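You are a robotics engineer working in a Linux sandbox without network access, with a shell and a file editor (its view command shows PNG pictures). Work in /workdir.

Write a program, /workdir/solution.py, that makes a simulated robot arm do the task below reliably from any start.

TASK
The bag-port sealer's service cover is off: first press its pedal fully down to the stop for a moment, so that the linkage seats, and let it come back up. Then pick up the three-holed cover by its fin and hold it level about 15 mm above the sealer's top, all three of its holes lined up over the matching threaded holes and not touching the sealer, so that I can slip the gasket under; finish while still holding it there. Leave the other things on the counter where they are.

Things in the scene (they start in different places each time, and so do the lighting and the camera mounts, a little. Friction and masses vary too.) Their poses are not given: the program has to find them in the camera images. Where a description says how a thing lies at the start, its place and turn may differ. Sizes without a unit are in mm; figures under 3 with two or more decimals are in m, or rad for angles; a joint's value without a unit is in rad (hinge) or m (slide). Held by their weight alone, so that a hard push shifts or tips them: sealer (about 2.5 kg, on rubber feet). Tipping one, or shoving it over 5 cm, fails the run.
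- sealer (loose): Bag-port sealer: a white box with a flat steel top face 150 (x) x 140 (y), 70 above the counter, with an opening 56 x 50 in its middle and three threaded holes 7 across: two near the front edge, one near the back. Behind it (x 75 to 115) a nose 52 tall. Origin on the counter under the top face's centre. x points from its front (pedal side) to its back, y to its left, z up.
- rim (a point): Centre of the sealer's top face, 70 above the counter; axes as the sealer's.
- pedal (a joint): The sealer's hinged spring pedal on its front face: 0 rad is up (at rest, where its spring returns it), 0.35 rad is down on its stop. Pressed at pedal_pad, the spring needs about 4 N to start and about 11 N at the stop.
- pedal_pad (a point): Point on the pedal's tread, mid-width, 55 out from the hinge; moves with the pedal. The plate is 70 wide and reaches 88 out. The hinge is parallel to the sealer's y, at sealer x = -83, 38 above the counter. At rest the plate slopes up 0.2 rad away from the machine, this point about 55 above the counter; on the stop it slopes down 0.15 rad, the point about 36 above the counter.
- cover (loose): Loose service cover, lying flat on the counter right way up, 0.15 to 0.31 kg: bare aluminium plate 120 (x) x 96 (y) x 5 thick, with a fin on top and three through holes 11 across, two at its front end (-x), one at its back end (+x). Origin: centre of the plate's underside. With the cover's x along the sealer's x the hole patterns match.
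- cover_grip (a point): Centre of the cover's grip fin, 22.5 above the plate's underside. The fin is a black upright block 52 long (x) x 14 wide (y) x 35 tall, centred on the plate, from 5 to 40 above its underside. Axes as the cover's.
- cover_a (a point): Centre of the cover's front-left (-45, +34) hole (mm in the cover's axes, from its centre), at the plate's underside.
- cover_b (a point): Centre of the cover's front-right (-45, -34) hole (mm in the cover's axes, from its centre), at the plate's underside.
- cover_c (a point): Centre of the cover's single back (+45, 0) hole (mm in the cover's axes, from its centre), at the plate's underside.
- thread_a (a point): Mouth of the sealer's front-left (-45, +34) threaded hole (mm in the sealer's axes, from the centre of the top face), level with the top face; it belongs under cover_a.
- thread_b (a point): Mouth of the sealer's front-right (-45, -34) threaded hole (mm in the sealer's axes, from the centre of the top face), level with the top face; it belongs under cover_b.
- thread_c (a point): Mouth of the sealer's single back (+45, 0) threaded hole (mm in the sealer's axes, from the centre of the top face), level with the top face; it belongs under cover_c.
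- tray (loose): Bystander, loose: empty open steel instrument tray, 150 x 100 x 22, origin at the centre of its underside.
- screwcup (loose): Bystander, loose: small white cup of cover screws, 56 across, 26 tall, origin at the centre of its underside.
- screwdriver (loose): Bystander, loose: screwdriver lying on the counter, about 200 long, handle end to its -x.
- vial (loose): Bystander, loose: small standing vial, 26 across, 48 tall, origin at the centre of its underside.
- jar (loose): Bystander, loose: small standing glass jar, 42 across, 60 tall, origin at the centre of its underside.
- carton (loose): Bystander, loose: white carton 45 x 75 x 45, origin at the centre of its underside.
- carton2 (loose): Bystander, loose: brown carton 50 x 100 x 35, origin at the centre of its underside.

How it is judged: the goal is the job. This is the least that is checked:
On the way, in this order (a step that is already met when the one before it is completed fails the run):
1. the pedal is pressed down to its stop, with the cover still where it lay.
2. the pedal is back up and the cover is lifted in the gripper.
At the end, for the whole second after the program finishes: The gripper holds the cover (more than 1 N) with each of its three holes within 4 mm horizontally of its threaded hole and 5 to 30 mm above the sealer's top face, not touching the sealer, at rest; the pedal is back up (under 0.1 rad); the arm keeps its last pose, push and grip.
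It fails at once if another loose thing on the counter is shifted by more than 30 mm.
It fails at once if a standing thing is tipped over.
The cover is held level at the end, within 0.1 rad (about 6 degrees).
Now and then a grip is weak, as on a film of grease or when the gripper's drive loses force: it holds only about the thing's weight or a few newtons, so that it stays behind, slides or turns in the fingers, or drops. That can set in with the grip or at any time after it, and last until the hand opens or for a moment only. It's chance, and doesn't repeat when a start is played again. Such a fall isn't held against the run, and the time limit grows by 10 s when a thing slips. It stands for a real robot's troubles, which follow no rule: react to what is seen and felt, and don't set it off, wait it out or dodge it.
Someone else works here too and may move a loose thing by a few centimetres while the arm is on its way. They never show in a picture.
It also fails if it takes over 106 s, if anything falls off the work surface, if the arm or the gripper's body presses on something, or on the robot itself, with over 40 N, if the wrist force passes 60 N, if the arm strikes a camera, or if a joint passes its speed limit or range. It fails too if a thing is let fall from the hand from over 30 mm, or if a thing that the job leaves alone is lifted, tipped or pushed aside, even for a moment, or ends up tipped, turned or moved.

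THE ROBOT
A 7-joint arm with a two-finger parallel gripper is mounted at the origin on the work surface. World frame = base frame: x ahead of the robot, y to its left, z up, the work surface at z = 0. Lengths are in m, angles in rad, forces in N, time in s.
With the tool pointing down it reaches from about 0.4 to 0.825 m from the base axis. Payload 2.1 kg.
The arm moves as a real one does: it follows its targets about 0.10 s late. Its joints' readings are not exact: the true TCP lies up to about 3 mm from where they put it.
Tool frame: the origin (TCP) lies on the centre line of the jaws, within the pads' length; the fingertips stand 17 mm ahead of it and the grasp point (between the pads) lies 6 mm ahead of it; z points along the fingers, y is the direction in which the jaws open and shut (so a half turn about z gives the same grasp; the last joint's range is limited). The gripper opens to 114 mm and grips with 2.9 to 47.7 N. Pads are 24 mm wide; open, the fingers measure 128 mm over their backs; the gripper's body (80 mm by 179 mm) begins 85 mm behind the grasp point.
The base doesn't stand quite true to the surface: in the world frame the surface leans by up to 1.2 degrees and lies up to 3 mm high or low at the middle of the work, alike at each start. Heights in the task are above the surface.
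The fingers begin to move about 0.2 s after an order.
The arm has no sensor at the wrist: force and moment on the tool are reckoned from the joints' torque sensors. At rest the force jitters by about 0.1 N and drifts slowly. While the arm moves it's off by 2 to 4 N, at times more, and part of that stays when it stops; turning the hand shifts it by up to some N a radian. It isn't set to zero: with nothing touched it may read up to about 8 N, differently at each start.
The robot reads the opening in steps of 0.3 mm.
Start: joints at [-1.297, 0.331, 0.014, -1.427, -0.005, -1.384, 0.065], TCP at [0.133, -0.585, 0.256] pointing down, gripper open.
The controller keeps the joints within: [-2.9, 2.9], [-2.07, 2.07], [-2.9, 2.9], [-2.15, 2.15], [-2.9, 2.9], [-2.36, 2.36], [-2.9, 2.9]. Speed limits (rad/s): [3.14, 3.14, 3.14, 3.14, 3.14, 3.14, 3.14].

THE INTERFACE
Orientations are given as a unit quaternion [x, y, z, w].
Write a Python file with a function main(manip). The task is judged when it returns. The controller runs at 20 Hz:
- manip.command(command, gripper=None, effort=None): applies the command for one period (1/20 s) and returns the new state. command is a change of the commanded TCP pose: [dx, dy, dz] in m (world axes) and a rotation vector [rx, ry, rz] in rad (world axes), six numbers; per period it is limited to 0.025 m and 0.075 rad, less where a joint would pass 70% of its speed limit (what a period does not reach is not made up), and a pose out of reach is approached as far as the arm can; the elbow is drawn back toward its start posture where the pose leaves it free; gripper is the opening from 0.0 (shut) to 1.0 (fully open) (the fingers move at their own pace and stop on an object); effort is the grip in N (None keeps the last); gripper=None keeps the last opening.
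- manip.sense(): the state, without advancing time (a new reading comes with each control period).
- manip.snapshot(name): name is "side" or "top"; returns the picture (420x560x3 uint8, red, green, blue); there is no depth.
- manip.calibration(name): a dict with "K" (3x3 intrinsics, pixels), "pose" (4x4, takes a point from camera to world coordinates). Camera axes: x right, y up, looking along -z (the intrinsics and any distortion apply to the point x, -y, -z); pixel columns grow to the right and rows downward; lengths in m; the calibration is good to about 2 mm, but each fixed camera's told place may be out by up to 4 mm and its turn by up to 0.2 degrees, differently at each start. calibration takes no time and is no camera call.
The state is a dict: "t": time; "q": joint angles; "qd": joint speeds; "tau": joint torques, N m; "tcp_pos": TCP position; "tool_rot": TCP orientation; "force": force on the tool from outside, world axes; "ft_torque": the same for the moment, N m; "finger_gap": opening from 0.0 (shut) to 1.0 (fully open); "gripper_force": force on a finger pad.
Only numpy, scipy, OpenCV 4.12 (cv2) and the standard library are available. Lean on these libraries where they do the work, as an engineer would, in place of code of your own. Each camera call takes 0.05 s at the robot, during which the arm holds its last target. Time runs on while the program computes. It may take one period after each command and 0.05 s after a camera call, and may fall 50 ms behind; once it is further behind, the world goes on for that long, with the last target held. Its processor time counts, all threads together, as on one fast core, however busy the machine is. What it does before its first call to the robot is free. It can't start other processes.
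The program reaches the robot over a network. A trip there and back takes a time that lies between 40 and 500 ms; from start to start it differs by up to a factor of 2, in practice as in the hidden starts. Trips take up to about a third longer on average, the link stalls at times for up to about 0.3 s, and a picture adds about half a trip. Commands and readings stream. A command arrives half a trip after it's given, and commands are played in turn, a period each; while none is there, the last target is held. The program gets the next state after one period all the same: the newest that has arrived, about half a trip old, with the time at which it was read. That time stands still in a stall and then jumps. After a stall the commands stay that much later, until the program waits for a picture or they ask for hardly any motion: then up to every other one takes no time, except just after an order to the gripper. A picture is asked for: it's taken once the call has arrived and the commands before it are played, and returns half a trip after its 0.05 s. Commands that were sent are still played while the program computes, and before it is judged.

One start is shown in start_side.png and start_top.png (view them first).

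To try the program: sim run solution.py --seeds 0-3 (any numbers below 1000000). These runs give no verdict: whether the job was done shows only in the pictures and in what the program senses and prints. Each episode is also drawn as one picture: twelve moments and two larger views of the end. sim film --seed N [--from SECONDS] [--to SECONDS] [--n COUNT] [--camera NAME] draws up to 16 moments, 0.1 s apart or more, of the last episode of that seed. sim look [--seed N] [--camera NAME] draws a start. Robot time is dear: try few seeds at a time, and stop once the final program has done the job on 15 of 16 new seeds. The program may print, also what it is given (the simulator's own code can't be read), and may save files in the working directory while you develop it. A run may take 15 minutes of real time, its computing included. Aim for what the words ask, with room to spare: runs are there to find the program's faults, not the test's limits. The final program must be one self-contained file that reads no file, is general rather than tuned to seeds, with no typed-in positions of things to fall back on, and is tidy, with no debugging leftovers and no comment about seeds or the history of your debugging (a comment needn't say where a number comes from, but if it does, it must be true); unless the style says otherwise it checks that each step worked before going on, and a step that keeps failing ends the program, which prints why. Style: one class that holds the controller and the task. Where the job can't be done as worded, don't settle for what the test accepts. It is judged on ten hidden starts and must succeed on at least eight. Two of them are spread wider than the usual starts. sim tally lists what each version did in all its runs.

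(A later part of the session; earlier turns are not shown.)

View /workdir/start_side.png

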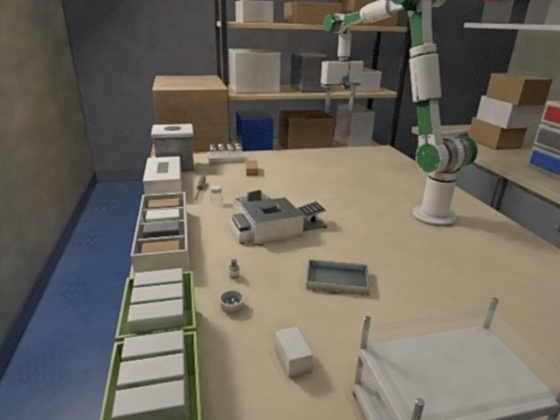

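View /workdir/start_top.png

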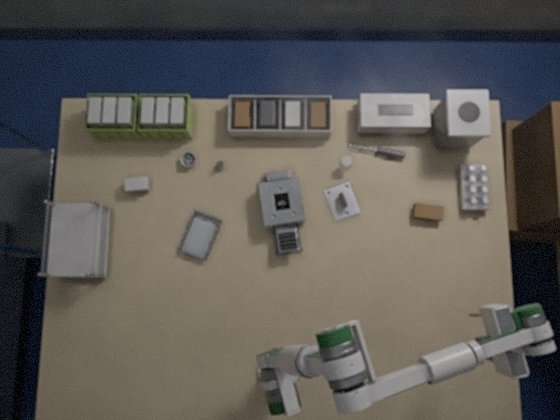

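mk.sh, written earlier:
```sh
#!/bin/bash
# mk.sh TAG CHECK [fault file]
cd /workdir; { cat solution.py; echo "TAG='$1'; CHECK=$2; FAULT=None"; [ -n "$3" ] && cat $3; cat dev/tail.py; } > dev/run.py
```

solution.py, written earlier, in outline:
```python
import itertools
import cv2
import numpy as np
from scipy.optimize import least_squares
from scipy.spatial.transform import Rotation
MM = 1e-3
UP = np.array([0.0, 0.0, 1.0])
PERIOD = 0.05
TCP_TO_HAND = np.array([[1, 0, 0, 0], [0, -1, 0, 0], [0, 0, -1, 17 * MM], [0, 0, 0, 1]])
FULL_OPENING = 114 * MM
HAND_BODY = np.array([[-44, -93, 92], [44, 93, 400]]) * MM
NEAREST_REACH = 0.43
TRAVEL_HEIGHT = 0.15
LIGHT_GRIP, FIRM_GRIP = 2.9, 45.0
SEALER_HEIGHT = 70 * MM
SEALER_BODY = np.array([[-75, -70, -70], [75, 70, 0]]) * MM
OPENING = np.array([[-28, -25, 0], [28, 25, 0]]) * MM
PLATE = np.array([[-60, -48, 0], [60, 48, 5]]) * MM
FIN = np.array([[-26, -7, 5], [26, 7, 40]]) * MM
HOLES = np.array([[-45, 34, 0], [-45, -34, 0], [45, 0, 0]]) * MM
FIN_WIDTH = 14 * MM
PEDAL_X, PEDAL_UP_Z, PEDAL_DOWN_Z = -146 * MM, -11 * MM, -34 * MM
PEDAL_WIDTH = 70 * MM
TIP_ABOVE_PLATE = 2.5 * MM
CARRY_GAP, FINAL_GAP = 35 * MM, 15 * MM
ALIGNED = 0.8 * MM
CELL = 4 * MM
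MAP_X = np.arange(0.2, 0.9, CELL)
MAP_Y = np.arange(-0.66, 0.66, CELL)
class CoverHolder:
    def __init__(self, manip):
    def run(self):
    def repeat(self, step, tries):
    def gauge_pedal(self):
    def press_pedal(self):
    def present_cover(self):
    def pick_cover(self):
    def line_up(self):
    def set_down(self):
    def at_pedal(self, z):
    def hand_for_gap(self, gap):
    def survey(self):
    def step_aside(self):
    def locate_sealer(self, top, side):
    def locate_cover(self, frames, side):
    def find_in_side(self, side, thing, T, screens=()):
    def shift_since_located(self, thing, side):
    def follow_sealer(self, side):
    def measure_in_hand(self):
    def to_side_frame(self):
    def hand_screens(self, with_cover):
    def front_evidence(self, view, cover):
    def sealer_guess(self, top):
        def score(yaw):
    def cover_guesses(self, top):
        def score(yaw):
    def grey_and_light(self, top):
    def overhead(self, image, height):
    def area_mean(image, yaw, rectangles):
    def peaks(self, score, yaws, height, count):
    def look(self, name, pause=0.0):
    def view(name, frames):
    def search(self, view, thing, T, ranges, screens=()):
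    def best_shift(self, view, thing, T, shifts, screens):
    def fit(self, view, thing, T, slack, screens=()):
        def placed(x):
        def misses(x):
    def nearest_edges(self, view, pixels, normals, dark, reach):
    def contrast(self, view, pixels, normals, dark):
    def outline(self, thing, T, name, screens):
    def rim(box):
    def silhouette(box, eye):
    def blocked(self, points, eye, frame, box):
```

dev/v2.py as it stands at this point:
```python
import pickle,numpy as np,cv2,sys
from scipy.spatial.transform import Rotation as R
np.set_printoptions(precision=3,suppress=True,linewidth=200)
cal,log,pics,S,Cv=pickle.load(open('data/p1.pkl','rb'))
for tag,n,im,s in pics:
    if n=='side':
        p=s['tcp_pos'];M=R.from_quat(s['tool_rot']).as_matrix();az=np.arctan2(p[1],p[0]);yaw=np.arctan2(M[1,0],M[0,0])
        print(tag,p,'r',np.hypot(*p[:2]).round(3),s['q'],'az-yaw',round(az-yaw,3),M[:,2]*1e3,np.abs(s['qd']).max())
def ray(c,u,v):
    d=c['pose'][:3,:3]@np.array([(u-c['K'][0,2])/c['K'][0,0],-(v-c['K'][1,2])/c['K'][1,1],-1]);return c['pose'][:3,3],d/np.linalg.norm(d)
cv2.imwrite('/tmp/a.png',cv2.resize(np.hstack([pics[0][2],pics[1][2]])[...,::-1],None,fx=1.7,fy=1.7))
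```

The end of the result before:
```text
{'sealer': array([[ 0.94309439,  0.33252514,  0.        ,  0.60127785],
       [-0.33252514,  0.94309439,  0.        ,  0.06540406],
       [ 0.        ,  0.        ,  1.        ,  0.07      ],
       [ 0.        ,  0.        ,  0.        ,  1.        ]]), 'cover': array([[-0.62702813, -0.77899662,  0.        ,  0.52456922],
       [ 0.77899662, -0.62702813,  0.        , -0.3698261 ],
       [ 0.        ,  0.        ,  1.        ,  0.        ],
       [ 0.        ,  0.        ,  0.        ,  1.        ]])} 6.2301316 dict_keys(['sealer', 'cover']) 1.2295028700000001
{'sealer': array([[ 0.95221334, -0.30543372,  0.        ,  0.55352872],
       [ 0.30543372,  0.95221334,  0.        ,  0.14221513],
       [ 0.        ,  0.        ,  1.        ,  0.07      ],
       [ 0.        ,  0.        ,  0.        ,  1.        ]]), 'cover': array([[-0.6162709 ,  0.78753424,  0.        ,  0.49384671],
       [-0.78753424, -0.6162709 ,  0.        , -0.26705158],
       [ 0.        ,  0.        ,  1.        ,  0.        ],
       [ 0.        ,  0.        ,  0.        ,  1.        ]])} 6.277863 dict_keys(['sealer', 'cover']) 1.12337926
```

```bash
cd /workdir; dev/mk.sh a 1; time sim run dev/run.py --seeds 0-1
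```

```text
seed 0: ran (62.36 s, 1.2 s of it while the program computed)
  peaks (forces smoothed over 0.04 s; joint_speed as a share of its limit): {'wrist_N': 27.25, 'joint_speed': 0.41}
  printed:
      [2.1] front top -5.91
      [11.2] shift sealer [ 0.1 -0.1  0.   0.  -0.  -0.8]
      [17.5] shift sealer [-0.7  0.1  0.  -0.  -0.  12.7]
      [17.5] gauged [0.19 0.54 0.  ] sealer [ 600.7   66.2   70.    -0.     0.  -326. ] side-top [ -2.   -0.4  -6.6 -16.4  13.8  -2.4]
      [25.2] shift sealer [  0.9   0.1  -0.    0.   -0.  -15.4]
      [25.2] pressed; level 69.2
      [25.2] pick [ 524.8 -369.2    0.     0.     0.  2252.2] twist 2.87
      [32.2] shift cover [-0.2  0.1 -0.  -0.   0.   0. ]
      [39.5] picked [-0.  -0.  -7.1  0.   0.   0. ] z -1.9
      [46.3] shift sealer [ 0.3 -0.7  0.   0.  -0.  -0.4]
      [46.3] in hand [ -5.7   0.   -6.4   0.  -17.6   0. ] q [0.83 0.94]
      [46.3] front side 3.55
      [49.9] shift sealer [ 0.1 -0.   0.  -0.  -0.   2.5]
      [49.9] in hand [ -5.7   0.   -6.2  -0.  -16.6   0. ] q [0.7  0.97]
    Done: the cover is held lined up over the sealer.
      finished at 49.9
      CHECK gap to contact 12.8
      CHECK hand drift [  0.8  -0.  -13.1   0.1  -0.6   2.7]
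      file r_27176_a
seed 1: ran (96.28 s, 3.66 s of it while the program computed)
  peaks (forces smoothed over 0.04 s; joint_speed as a share of its limit): {'wrist_N': 30.79, 'joint_speed': 0.28}
  printed:
      [1.9] front top -6.3
      [11.0] shift sealer [0.1 0.1 0.  0.  0.  3.6]
      [17.4] shift sealer [-0.1  0.   0.   0.   0.  -3.1]
      [17.4] gauged [ 2.39 -7.35  0.  ] sealer [556.  134.9  70.    0.    0.  313.8] side-top [  4.5   7.5   1.5  -6.3 -13.   16.7]
      [24.9] shift sealer [0.1 0.  0.  0.  0.  1. ]
      [24.9] pressed; level 67.9
      [24.9] pick [  496.4  -274.2     0.     -0.     -0.  -2236.8] twist -1.73
      [31.3] shift cover [-0.6 -0.2 -0.   0.   0.  16.5]
    39.8 s, present_cover: the jaws did not get a firm grip on the fin
      [44.6] front top -6.26
      [44.6] pick [  492.8  -271.3     0.     -0.     -0.  -2244.9] twist -1.74
      [50.1] shift cover [-0.  -0.2  0.  -0.   0.   0.1]
      [56.9] picked [-0.  -0.  -7.3  0.   0.   0. ] z 0.1
      [63.2] shift sealer [ 3.1 -0.4  0.   0.  -0.  22.6]
    63.2 s, present_cover: the sealer has shifted
      [72.8] shift sealer [ 1.3 -0.4  0.  -0.  -0.  -4.9]
    72.8 s, present_cover: the sealer has shifted
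      [82.1] shift sealer [ 0.8 -0.6  0.   0.  -0.   0.2]
      [82.1] in hand [ -4.6  -0.  -10.4  -0.   -3.1   0. ] q [0.67 0.97]
      [82.1] front side 1.17
      [84.4] shift sealer [-0.4 -0.6  0.   0.   0.  -2.4]
      [84.4] in hand [-4.1 -0.  -9.4  0.  -1.1  0. ] q [0.67 0.97]
    Done: the cover is held lined up over the sealer.
      finished at 84.4
      CHECK gap to contact 11.5
      CHECK hand drift [  0.6  -0.2 -12.5   0.   -1.8   2.3]
      file r_25679_a
seed 0 drawn, picture: /workdir/pics/film_6_0.png
seed 1 drawn, picture: /workdir/pics/film_6_1.png
2 run

real	1m55.511s
user	0m0.035s
sys	0m0.011s
```

```bash
cd /workdir; cat > dev/lib.py <<'E'
import sys,pickle,glob,numpy as np,time,cv2;sys.path.insert(0,'/workdir')
from solution import *
np.set_printoptions(precision=2,suppress=True,linewidth=220)
class M:
    def __init__(s,cal,st): s.cal,s.st=cal,st
    def calibration(s,n): return s.cal[n]
    def sense(s): return s.st
def load(f):
    cal,log,pics=pickle.load(open(f if '/' in f else f'/workdir/data/{f}.pkl','rb'));return CoverHolder(M(cal,log[0][1])),log,pics
def six(T): return np.r_[T[:3,3]*1e3,Rotation.from_matrix(T[:3,:3]).as_rotvec()*1e3].round(1)
def crop(c,im,name,P,r=(45,35),z=6):
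    u=c.project(name,P).round().astype(int)
    o=cv2.resize(cv2.getRectSubPix(np.ascontiguousarray(im.astype(np.uint8)),(2*r[0]+1,2*r[1]+1),(int(u[0]),int(u[1]))),None,fx=z,fy=z,interpolation=cv2.INTER_CUBIC)
    return o,lambda p: tuple(int(a) for a in ((p-u+r+.5)*z).round())
def over(c,o,f,view,thing,T,screens=(),col=(0,255,0)):
    P,n,d=c.outline(thing,T,view['name'],screens);px=c.project(view['name'],c.apply(T,P));e,w=c.nearest_edges(view,px,n,d,1.5)
    for p,u,ww in zip(px,e,w):
        cv2.circle(o,f(p),1,col,-1)
        if ww>.3: cv2.circle(o,f(u),1,(255,0,0),-1)
def tile(t,n,f):
    while len(t)%n:t.append(t[0]*0)
    cv2.imwrite(f,np.vstack([np.hstack(t[i:i+n]) for i in range(0,len(t),n)])[...,::-1])
def dump(c,log,t0,t1,k=3):
    for i,(g,s) in enumerate(log):
        if t0<=s['t']<=t1 and i%k==0:
            c.state=s;print(round(s['t'],2),g[:3,3]*1e3,(c.hand()-g)[:3,3]*1e3,s['force'].round(1),round(c.gap()*1e3,1),round(s['gripper_force'],1))
E
cat > dev/v5.py <<'E'
from lib import *
t=[]
for f in ('r_27176_a','r_25679_a'):
    c,log,pics=load(f)
    for p in pics:
        if p['name']=='side' and 'sealer' in p['seen']:
            c.state=p['state'];c.poses=p['poses'];c.in_hand=p['in_hand'];c.references={k:(None,v) for k,v in p['seen'].items()}
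            if np.linalg.norm(c.hand()[:2,3]-c.poses['sealer'][:2,3])>.2: continue
            o,ff=crop(c,p['im'],'side',p['seen']['sealer'][:3,3],(47,33),5);over(c,o,ff,c.view('side',[p['im']]),'sealer',p['seen']['sealer'],c.hand_screens(True));cv2.putText(o,str(round(p['state']['t'],1)),(5,20),0,.6,(255,0,0),2);t.append(o)
tile(t,4,'/tmp/a.png')
dump(c,log,2,41,4)
E
python3 dev/v5.py
```

View /tmp/a.png

```text
2.93 [ 135.92 -582.39  236.39] [ 0.25  0.06 -0.  ] [-1.  -2.2 -0.1] 114.0 0.0
3.08 [ 141.81 -579.79  235.8 ] [-5.64 -2.54  0.58] [-0.9 -2.2 -0.1] 114.0 0.0
3.26 [ 158.47 -572.01  234.13] [-22.3  -10.32   2.25] [-0.8 -2.1 -0.1] 114.0 0.0
3.53 [ 184.13 -558.74  231.49] [-48.05 -23.63   5.62] [ 0.6 -0.9 -1.7] 114.0 0.0
3.73 [ 216.69 -539.43  227.99] [-73.05 -39.79   9.39] [-0.7 -1.2 -2.1] 114.0 0.0
3.93 [ 253.86 -513.57  223.76] [-85.78 -54.76  11.38] [ 0.9 -1.8 -0. ] 114.0 0.0
4.12 [ 293.19 -480.88  218.89] [-99.87 -73.05  13.35] [-0.8 -4.  -0.7] 114.0 0.0
4.3 [ 332.25 -441.45  213.53] [-107.65  -93.48   15.51] [-0.1 -2.  -0.6] 114.0 0.0
4.53 [ 368.79 -395.87  207.77] [-103.86 -110.51   16.75] [-0.5 -1.7 -1.5] 114.0 0.0
4.72 [ 400.85 -345.22  201.73] [-108.23 -133.43   18.42] [ 0.5 -0.9 -0.6] 114.0 0.0
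4.91 [ 426.94 -291.    195.53] [ -90.07 -147.7    19.45] [ 0.4 -2.  -1.9] 114.0 0.0
5.12 [ 446.16 -234.97  189.29] [ -72.4  -155.56   19.7 ] [2.2 0.4 0.3] 114.0 0.0
5.33 [ 458.22 -179.08  183.13] [ -50.97 -155.34   19.36] [ 1.3 -0.1 -0.8] 114.0 0.0
5.52 [ 463.45 -125.17  177.15] [ -33.64 -158.94   19.71] [ 3.5  1.7 -0.1] 114.0 0.0
5.71 [462.73 -74.95 171.48] [ -15.62 -155.36   19.49] [ 2.9  0.4 -2.2] 114.0 0.0
5.92 [457.33 -29.77 166.22] [   1.22 -142.29   18.4 ] [1.4 2.8 0.2] 114.0 0.0
6.12 [448.81   9.33 161.51] [  13.88 -125.68   16.99] [ 2.2  3.6 -0.9] 114.0 0.0
6.33 [438.84  41.69 157.44] [  21.77 -106.7    15.28] [ 2.2  3.2 -1. ] 114.0 0.0
6.51 [429.07  66.9  154.15] [ 26.11 -93.22  14.1 ] [ 3.5  3.4 -0.3] 114.0 0.0
6.69 [421.02  84.69 151.74] [ 26.11 -75.62  12.26] [1.8 4.3 0.1] 114.0 0.0
6.92 [415.97  94.84 150.33] [ 19.86 -49.87   9.21] [ 2.7  5.1 -0.9] 114.0 0.0
7.11 [414.75  97.18 148.7 ] [ 11.82 -28.11   7.83] [ 0.8  5.8 -0.6] 114.0 0.0
7.31 [414.75  97.18 125.81] [  3.   -12.39  28.16] [0.7 5.8 0.4] 114.0 0.0
7.53 [414.75  97.18  98.88] [-2.07 -4.02 53.7 ] [0.1 5.8 0.2] 114.0 0.0
7.71 [414.75  97.18  94.  ] [-2.35 -2.43 56.13] [2.2 6.8 1.4] 114.0 0.0
7.89 [414.75  97.18  94.  ] [-2.8  -2.75 33.96] [2.1 5.8 0.2] 114.0 0.0
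8.13 [414.75  97.18  94.  ] [-3.57 -2.98  4.77] [2.1 7.4 0.8] 114.0 0.0
8.28 [414.75  97.18  94.  ] [-3.8  -3.06  1.96] [0.8 6.8 1.1] 114.0 0.0
8.51 [414.75  97.18  94.  ] [-4.82 -3.51  1.11] [0.9 6.7 0.3] 114.0 0.0
8.71 [414.75  97.18  94.  ] [-3.72 -3.    1.77] [ 0.1  6.4 -0. ] 114.0 0.0
8.93 [414.75  97.18  94.  ] [-3.26 -2.8   2.04] [-0.4  6.8 -0.1] 114.0 0.0
9.12 [414.75  97.18  94.  ] [-3.13 -2.74  2.11] [-0.4  6.6 -0.2] 114.0 0.0
9.31 [413.19  95.81  95.06] [-1.53 -1.35  1.08] [-0.3  6.8 -0.2] 114.0 0.0
9.53 [414.75  97.18  94.  ] [-3.08 -2.72  2.15] [-0.3  6.7 -0.2] 114.0 0.0
9.72 [414.75  97.18  94.  ] [-3.14 -2.74  2.15] [-0.1  6.9  0.1] 114.0 0.0
9.93 [414.75  97.18  94.  ] [-0.66 -0.59  0.55] [-1.1  6.1 -0.9] 114.0 0.0
10.1 [414.75  97.18  94.  ] [-0.06 -0.01 -0.03] [-0.5  5.3 -1.3] 114.0 0.0
11.12 [414.75  97.18  90.5 ] [-0.06 -0.    3.54] [ 0.3  5.3 -1.3] 114.0 0.0
11.27 [414.75  97.18  83.5 ] [-0.06 -0.   10.54] [ 0.2  5.2 -1.4] 114.0 0.0
11.52 [414.75  97.18  80.03] [-0.01 -0.03 13.6 ] [ 0.6  5.1 -0.9] 114.0 0.0
11.73 [414.75  97.18  77.39] [ 1.83  0.61 10.51] [ 1.7  6.3 -1.6] 114.0 0.0
11.93 [414.75  97.18  70.81] [ 0.43  0.16 10.14] [ 2.1  5.5 -0.4] 114.0 0.0
12.1 [414.75  97.18  66.32] [ 0.27  0.09 13.74] [2.1 5.3 0.4] 114.0 0.0
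12.29 [414.75  97.18  65.48] [ 0.15  0.06 11.33] [1.1 6.4 2.2] 114.0 0.0
12.47 [414.75  97.18  59.31] [-0.04  0.   11.36] [1.1 7.  2.1] 114.0 0.0
12.72 [414.75  97.18  53.48] [-0.14 -0.04 12.69] [0.2 8.  2.4] 114.0 0.0
12.93 [414.75  97.18  51.79] [ 0.22  0.07 12.51] [1.  7.5 1.2] 114.0 0.0
13.11 [414.75  97.18  47.59] [-0.07 -0.01 11.  ] [1.2 6.6 0.8] 114.0 0.0
13.31 [414.75  97.18  41.31] [-0.17 -0.03 11.63] [1.5 7.5 0.9] 114.0 0.0
13.53 [414.75  97.18  41.  ] [ 0.13  0.04 10.18] [2.3 7.  1.7] 114.0 0.0
13.72 [414.75  97.18  41.  ] [-0.05 -0.    5.17] [ 1.1  8.1 -0.6] 114.0 0.0
13.93 [414.75  97.18  41.  ] [-0.27 -0.06  0.16] [ 0.8  7.9 -1.9] 114.0 0.0
14.12 [414.75  97.18  41.  ] [-0.31 -0.1  -0.11] [ 1.   7.8 -1. ] 114.0 0.0
14.32 [414.75  97.18  41.  ] [-0.58 -0.19 -0.25] [ 0.8  7.9 -1. ] 114.0 0.0
14.53 [414.75  97.18  41.  ] [-0.88 -0.29 -0.42] [ 0.7  8.  -1.3] 114.0 0.0
14.7 [414.75  97.18  41.  ] [-1.09 -0.36 -0.54] [ 1.2  8.3 -1.1] 114.0 0.0
14.89 [414.75  97.18  41.  ] [-0.9  -0.3  -0.45] [ 0.7  8.5 -1.5] 111.1 0.0
15.11 [414.75  97.18  41.  ] [-0.   -1.24 -0.08] [ 0.3  3.7 -0.2] 83.9 0.4
15.32 [414.75  97.18  41.  ] [ 1.48 -7.2   0.27] [ 3.2  2.3 -3.6] 71.2 2.9
15.53 [414.75  97.18  41.  ] [ 1.34 -6.79  0.29] [ 3.5  1.6 -3.4] 72.1 2.9
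15.7 [415.13  96.05  41.  ] [ 0.97 -5.65  0.28] [ 3.2  1.3 -3.4] 72.1 2.9
15.88 [417.11  89.9   41.  ] [-1.01  0.49  0.28] [ 2.9  1.6 -3.5] 71.8 2.9
16.08 [417.11  89.9   41.  ] [-1.01  0.49  0.28] [ 2.9  1.5 -3.5] 71.8 2.9
17.12 [417.11  89.9   41.  ] [-0.82 -0.34  0.11] [-1.6  5.1  0.9] 70.4 2.9
17.33 [417.11  89.9   41.  ] [-0.81 -0.34  0.03] [-2.8  5.4  1.2] 70.4 2.9
17.53 [417.12  89.9   45.04] [-0.77 -0.32 -4.07] [-3.2  5.1  1.7] 70.4 2.9
17.66 [417.13  89.85  64.7 ] [  2.41   2.63 -23.84] [-0.3  4.9 -1.3] 74.1 0.5
17.91 [417.14  89.83  73.  ] [  1.12   3.37 -32.2 ] [ 1.7  8.1 -0. ] 106.2 0.0
18.09 [417.14  89.83  73.  ] [ -0.94   1.44 -24.93] [ 1.6  7.  -2.5] 113.7 0.0
18.3 [417.14  89.83  73.  ] [ 0.17  0.34 -5.25] [ 2.3  6.1 -1.9] 114.0 0.0
18.53 [417.14  89.83  69.  ] [-0.03  0.04  3.94] [ 0.   6.8 -1.6] 113.4 0.0
18.73 [417.14  89.83  65.  ] [-0.14 -0.02  7.95] [ 0.3  6.5 -1.9] 91.6 0.0
18.93 [417.14  89.83  64.95] [0.46 0.1  8.01] [ 0.2  6.  -0.8] 64.6 0.0
19.12 [417.14  89.83  64.22] [2.4  0.62 6.27] [ 0.5  5.4 -0.4] 38.5 0.0
19.26 [417.14  89.83  61.1 ] [1.18 0.31 5.6 ] [2.3 5.7 0.4] 19.2 0.0
19.53 [417.14  89.83  57.45] [0.28 0.06 7.73] [ 3.1  5.4 -0.6] 0.6 0.0
19.73 [417.14  89.83  56.42] [0.09 0.02 6.37] [ 0.8  6.2 -0.6] 0.6 0.0
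19.93 [417.14  89.83  53.66] [ 0.01 -0.    6.21] [ 1.   5.4 -0. ] 0.6 0.3
20.09 [417.14  89.83  50.49] [-0.45 -0.12  7.4 ] [0.7 5.6 1.4] 0.6 1.1
20.32 [417.14  89.83  49.08] [-0.91 -0.24  6.79] [0.8 6.1 1.2] 0.6 1.3
20.52 [417.14  89.83  46.27] [-1.46 -0.37  6.32] [-0.   6.1  3.8] 0.6 1.7
20.73 [417.14  89.83  43.46] [-1.82 -0.44  6.33] [-2.2  4.4  6.5] 0.6 2.0
20.9 [417.14  89.83  41.01] [-1.79 -0.45  7.25] [-3.2  3.8  4.8] 0.6 2.2
21.12 [417.14  89.83  39.6 ] [-1.62 -0.44  5.52] [-4.1  4.   6.4] 0.6 2.9
21.31 [417.14  89.83  35.77] [-1.71 -0.45  6.91] [-4.   6.   7.5] 0.6 3.6
21.52 [417.14  89.83  33.39] [-1.78 -0.45  7.27] [-4.7  6.1  8.8] 0.6 4.0
21.69 [417.14  89.83  31.74] [-1.81 -0.42  6.73] [-5.9  5.7  9.4] 0.6 4.4
21.93 [417.14  89.83  30.47] [-1.73 -0.34  4.48] [-6.2  6.3 10. ] 0.6 4.9
22.12 [417.14  89.83  30.47] [-1.72 -0.34  3.97] [-8.3  6.1 18.2] 0.6 9.5
22.33 [417.14  89.83  30.47] [-1.69 -0.34  3.44] [-11.    5.8  28.9] 0.6 14.8
22.52 [417.14  89.83  31.16] [-1.68 -0.34  2.73] [-11.4   5.7  29.1] 0.6 14.9
22.73 [417.14  89.83  42.84] [-1.68 -0.34 -8.96] [-11.3   5.8  29.1] 0.6 14.9
22.87 [417.14  89.83  54.52] [ -1.68  -0.34 -20.64] [-11.3   5.8  29.2] 0.6 14.9
23.12 [417.14  89.83  55.22] [ -1.81  -0.34 -20.17] [-4.3  6.1  8.3] 0.6 4.6
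23.32 [417.14  89.83  55.22] [-1.46 -0.41 -8.2 ] [-1.6  5.7  1.6] 0.6 2.1
23.52 [417.14  89.83  55.22] [-0.43 -0.22 -1.75] [0.4 7.5 1.1] 0.6 1.5
23.73 [417.14  89.83  56.59] [-0.21 -0.16 -2.04] [0.7 7.2 0.6] 0.6 1.4
23.92 [417.14  89.83  79.72] [ -0.11  -0.13 -24.71] [1.  6.6 0.4] 0.6 1.4
24.11 [417.14  89.83 102.84] [ -0.07  -0.12 -47.67] [0.8 6.7 0. ] 0.6 1.4
25.1 [417.14  89.83 114.11] [-0.15  0.04 -9.98] [ 2.3  7.1 -1.5] 0.6 0.0
25.23 [417.14  89.83 140.11] [  0.02   0.09 -35.85] [ 1.8  7.5 -0.7] 0.6 0.0
25.49 [417.31  89.6  150.  ] [ -0.52   0.16 -44.34] [ 2.2  7.4 -2.1] 0.6 0.0
25.7 [421.2   84.31 150.  ] [ -4.04   5.4  -23.44] [ 4.   8.9 -2.2] 0.6 0.0
25.89 [429.43  72.47 150.  ] [-11.68  17.17  -2.3 ] [-0.6  7.3 -2.5] 0.6 0.0
26.08 [440.78  54.52 150.  ] [-22.62  34.54   0.77] [ 1.4  5.4 -2.5] 0.9 0.0
26.29 [453.9   30.87 150.  ] [-30.54  51.06   0.87] [ 1.7  6.3 -1.3] 25.0 0.0
26.44 [467.39   2.04 150.  ] [-37.37  69.95   0.68] [ 0.5  7.5 -0.9] 45.4 0.0
26.68 [479.94 -31.18 150.  ] [-35.78  80.38   0.65] [ 2.8  6.9 -0.6] 59.7 0.0
26.8 [490.46 -67.68 150.  ] [-38.6  102.93   0.65] [ 2.3  4.4 -0.2] 60.0 0.0
27.1 [ 498.17 -106.03  150.  ] [-27.81 101.62   0.66] [ 2.6  2.1 -0.7] 60.0 0.0
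27.24 [ 502.72 -144.54  150.  ] [-26.54 119.02   0.76] [ 2.4  4.  -1.1] 60.0 0.0
27.5 [ 504.25 -181.31  150.  ] [-13.93 115.44   0.64] [ 1.   2.  -2.4] 60.0 0.0
27.69 [ 503.36 -214.41  150.  ] [ -5.5  111.79   0.62] [ 1.8  0.6 -0.1] 60.0 0.0
27.88 [ 501.01 -241.9   150.  ] [  1.37 103.92   0.6 ] [ 0.1 -0.3 -2.2] 60.0 0.0
28.08 [ 498.39 -261.92  150.  ] [ 6.01 85.31  0.59] [ 0.9 -1.3 -1. ] 60.0 0.0
28.29 [ 496.65 -272.73  150.  ] [ 7.02 61.2   0.57] [-1.2 -2.2 -1.2] 60.0 0.0
28.48 [ 496.41 -274.16  144.9 ] [ 5.08 35.68  5.66] [-2.9 -1.7 -0.3] 60.0 0.0
28.7 [ 496.41 -274.16  114.61] [ 1.54 12.32 36.18] [-3.3 -1.4 -2.7] 60.0 0.0
28.9 [ 496.41 -274.16   80.81] [-0.87  0.14 69.84] [-3.5 -0.3 -1.7] 60.0 0.0
29.08 [ 496.41 -274.16   70.  ] [-0.09 -0.32 77.57] [-3.3 -1.7  1. ] 60.0 0.0
29.29 [ 496.41 -274.16   70.  ] [ 1.04  1.08 48.45] [-6.6 -2.7  1.3] 60.0 0.0
29.46 [ 496.41 -274.16   70.  ] [ 0.57  1.13 19.2 ] [-3.6 -3.   0.9] 60.0 0.0
29.7 [ 496.41 -274.16   70.  ] [0.32 0.68 0.37] [-4.4 -3.6  0.5] 60.0 0.0
29.86 [ 496.41 -274.16   70.  ] [-0.34  0.33 -1.59] [-4.5 -3.9 -0.3] 60.0 0.0
30.03 [ 496.41 -274.16   70.  ] [-0.27  0.03 -0.95] [-5.  -3.9 -0.4] 60.0 0.0
30.28 [ 496.41 -274.16   70.  ] [-0.11 -0.04 -0.14] [-5.3 -2.8 -1.2] 60.0 0.0
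31.32 [ 496.41 -274.16   70.  ] [-0.05 -0.01  0.04] [-4.9 -2.  -1.1] 60.0 0.0
31.52 [ 496.41 -274.16   61.  ] [-0.05 -0.02  9.04] [-4.9 -2.3 -1. ] 60.0 0.0
31.73 [ 496.41 -274.16   52.04] [-0.05 -0.02 18.  ] [-5.2 -2.3 -1.1] 60.0 0.0
31.95 [ 496.41 -274.16   51.92] [ 0.57 -0.2  15.44] [-4.8 -1.2 -0.3] 60.0 0.0
32.12 [ 496.41 -274.16   46.52] [ 0.35 -0.1  12.92] [-4.6 -3.7 -0.6] 60.0 0.0
32.33 [ 496.41 -274.16   37.52] [-0.06  0.02 14.93] [-4.4 -3.6  1.2] 60.0 0.0
32.54 [ 496.41 -274.16   33.8 ] [ 0.12 -0.13 16.14] [-6.  -3.7  1.2] 60.0 0.0
32.7 [ 496.41 -274.16   29.21] [ 0.11 -0.11 16.3 ] [-5.7 -3.9  2.1] 60.0 0.0
32.94 [ 496.41 -274.16   23.  ] [-0.26  0.14 12.29] [-4.3 -3.1  1.3] 60.0 0.0
33.14 [ 496.41 -274.16   20.  ] [ 0.08 -0.12 12.82] [-5.6 -3.9  0.1] 60.0 0.0
33.32 [ 496.41 -274.16   20.  ] [-0.07  0.01  8.96] [-4.9 -3.3  1.4] 60.0 0.0
33.53 [ 496.41 -274.16   20.  ] [-0.24  0.13  1.03] [-6.3 -2.5  0.3] 60.0 0.0
33.73 [ 496.41 -274.16   17.75] [-0.16  0.01  1.92] [-5.6 -3.4  0.3] 60.0 0.0
33.94 [ 496.41 -274.16   14.75] [-0.36  0.1   4.24] [-5.7 -3.2 -0. ] 60.0 0.0
34.1 [ 496.41 -274.16   12.72] [-0.49  0.16  5.8 ] [-4.8 -3.5  0.1] 60.0 0.0
34.32 [ 496.41 -274.16   11.76] [-0.05 -0.01  5.47] [-5.4 -4.3  0.9] 60.0 0.0
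34.52 [ 496.41 -274.16   10.59] [ 0.49 -0.25  5.39] [-5.8 -4.   1.5] 60.0 0.0
34.73 [ 496.41 -274.16    8.53] [ 0.21 -0.1   5.04] [-5.3 -3.6  0.7] 60.0 0.0
34.92 [ 496.41 -274.16    6.93] [ 0.04 -0.04  5.03] [-4.1 -3.6  0.1] 60.0 0.0
35.13 [ 496.41 -274.16    5.23] [-0.04 -0.02  5.28] [-4.9 -2.5  1.7] 60.0 0.0
35.33 [ 496.41 -274.16    3.98] [-0.08  0.01  4.28] [-4.8 -3.6  1.3] 60.0 0.0
35.52 [ 496.41 -274.16    1.34] [-0.04 -0.02  5.47] [-5.4 -3.7  0.7] 60.0 0.0
35.73 [ 496.41 -274.16   -0.15] [-0.05 -0.01  5.18] [-5.7 -3.3  1. ] 60.0 0.0
35.94 [ 496.41 -274.16   -1.58] [ 0.02 -0.05  5.04] [-5.3 -3.1  2.1] 60.0 0.0
36.13 [ 496.41 -274.16   -3.88] [-0.1   0.02  5.13] [-5.4 -3.3  1. ] 60.0 0.0
36.32 [ 496.41 -274.16   -5.55] [-0.03 -0.02  5.28] [-6.2 -3.   1.2] 60.0 0.0
36.54 [ 496.41 -274.16   -7.19] [-0.02 -0.03  5.34] [-5.2 -3.  -0.1] 60.0 0.0
36.74 [ 496.41 -274.16   -5.01] [-0.01 -0.07  2.56] [-6.  -2.6 10.1] 60.0 4.9
36.95 [ 496.41 -274.16    0.23] [ 0.   -0.08 -2.79] [-7.3 -2.1 15.9] 60.0 7.7
37.14 [ 496.41 -274.16    0.23] [ 0.01 -0.09 -2.9 ] [-8.2 -0.9 21.8] 60.0 10.6
37.33 [ 496.41 -274.16    0.23] [ 0.45 -0.51 -2.63] [-5.5 -2.6  9.4] 60.0 4.5
37.53 [ 496.41 -274.16    0.23] [ 0.47 -0.45 -2.35] [-4.2 -3.4 -0.2] 60.0 0.1
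37.75 [ 496.41 -274.16    0.23] [-1.11  0.56 -1.15] [-3.7 -3.8 -1.1] 60.0 0.0
37.94 [ 496.41 -274.16    0.23] [-0.65  0.3  -0.28] [-4.4 -2.1 -1.3] 41.9 0.0
38.14 [ 496.41 -274.16    0.23] [ 2.19 -1.37  0.05] [-3.5 -3.1 -0.7] 14.9 0.3
38.33 [ 496.41 -274.16    0.23] [-0.08  0.    0.26] [-1.8 -4.2 -0.6] 14.1 19.6
38.54 [ 496.41 -274.16    0.23] [-0.08 -0.01  0.19] [-1.5 -4.6 -1.3] 14.1 10.9
38.7 [ 496.41 -274.16    0.23] [-0.05 -0.02  0.1 ] [-1.7 -4.3 -0.5] 14.1 10.9
38.92 [ 496.41 -274.16    0.23] [-0.04 -0.03 -0.02] [-1.6 -4.3 -0.4] 14.1 10.9
39.14 [ 496.41 -274.16    0.23] [-0.56  0.37 -0.22] [-2.2 -2.8 -0.2] 24.4 0.0
39.34 [ 496.41 -274.16    0.23] [-0.73  0.38 -0.25] [-3.1 -2.7 -0.9] 51.1 0.0
39.53 [ 496.41 -274.16    0.23] [-0.38  0.17 -0.08] [-3.9 -2.8 -0.6] 59.7 0.0
39.75 [ 496.41 -274.16    0.23] [-0.2   0.07 -0.01] [-4.  -2.5 -1. ] 60.0 0.0
39.85 [ 496.41 -274.16   11.32] [ -0.15   0.04 -11.08] [-4.3 -2.4 -1.2] 60.0 0.0
40.12 [ 496.41 -274.16   50.56] [ -0.03  -0.02 -50.28] [-4.5 -2.4 -1.2] 60.0 0.0
40.33 [ 496.41 -274.16   99.66] [  0.07  -0.05 -98.89] [-5.  -2.4 -1.8] 60.0 0.0
40.54 [ 496.41 -274.16  138.91] [  -2.94    1.48 -117.25] [-3.8 -3.  -2.3] 60.0 0.0
40.74 [ 496.65 -273.1   150.  ] [ -2.13   0.   -83.48] [-5.  -2.6 -2.7] 60.0 0.0
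40.94 [ 501.46 -250.    150.  ] [ -6.64 -23.46 -35.67] [-4.8 -2.6 -1. ] 60.0 0.0
```

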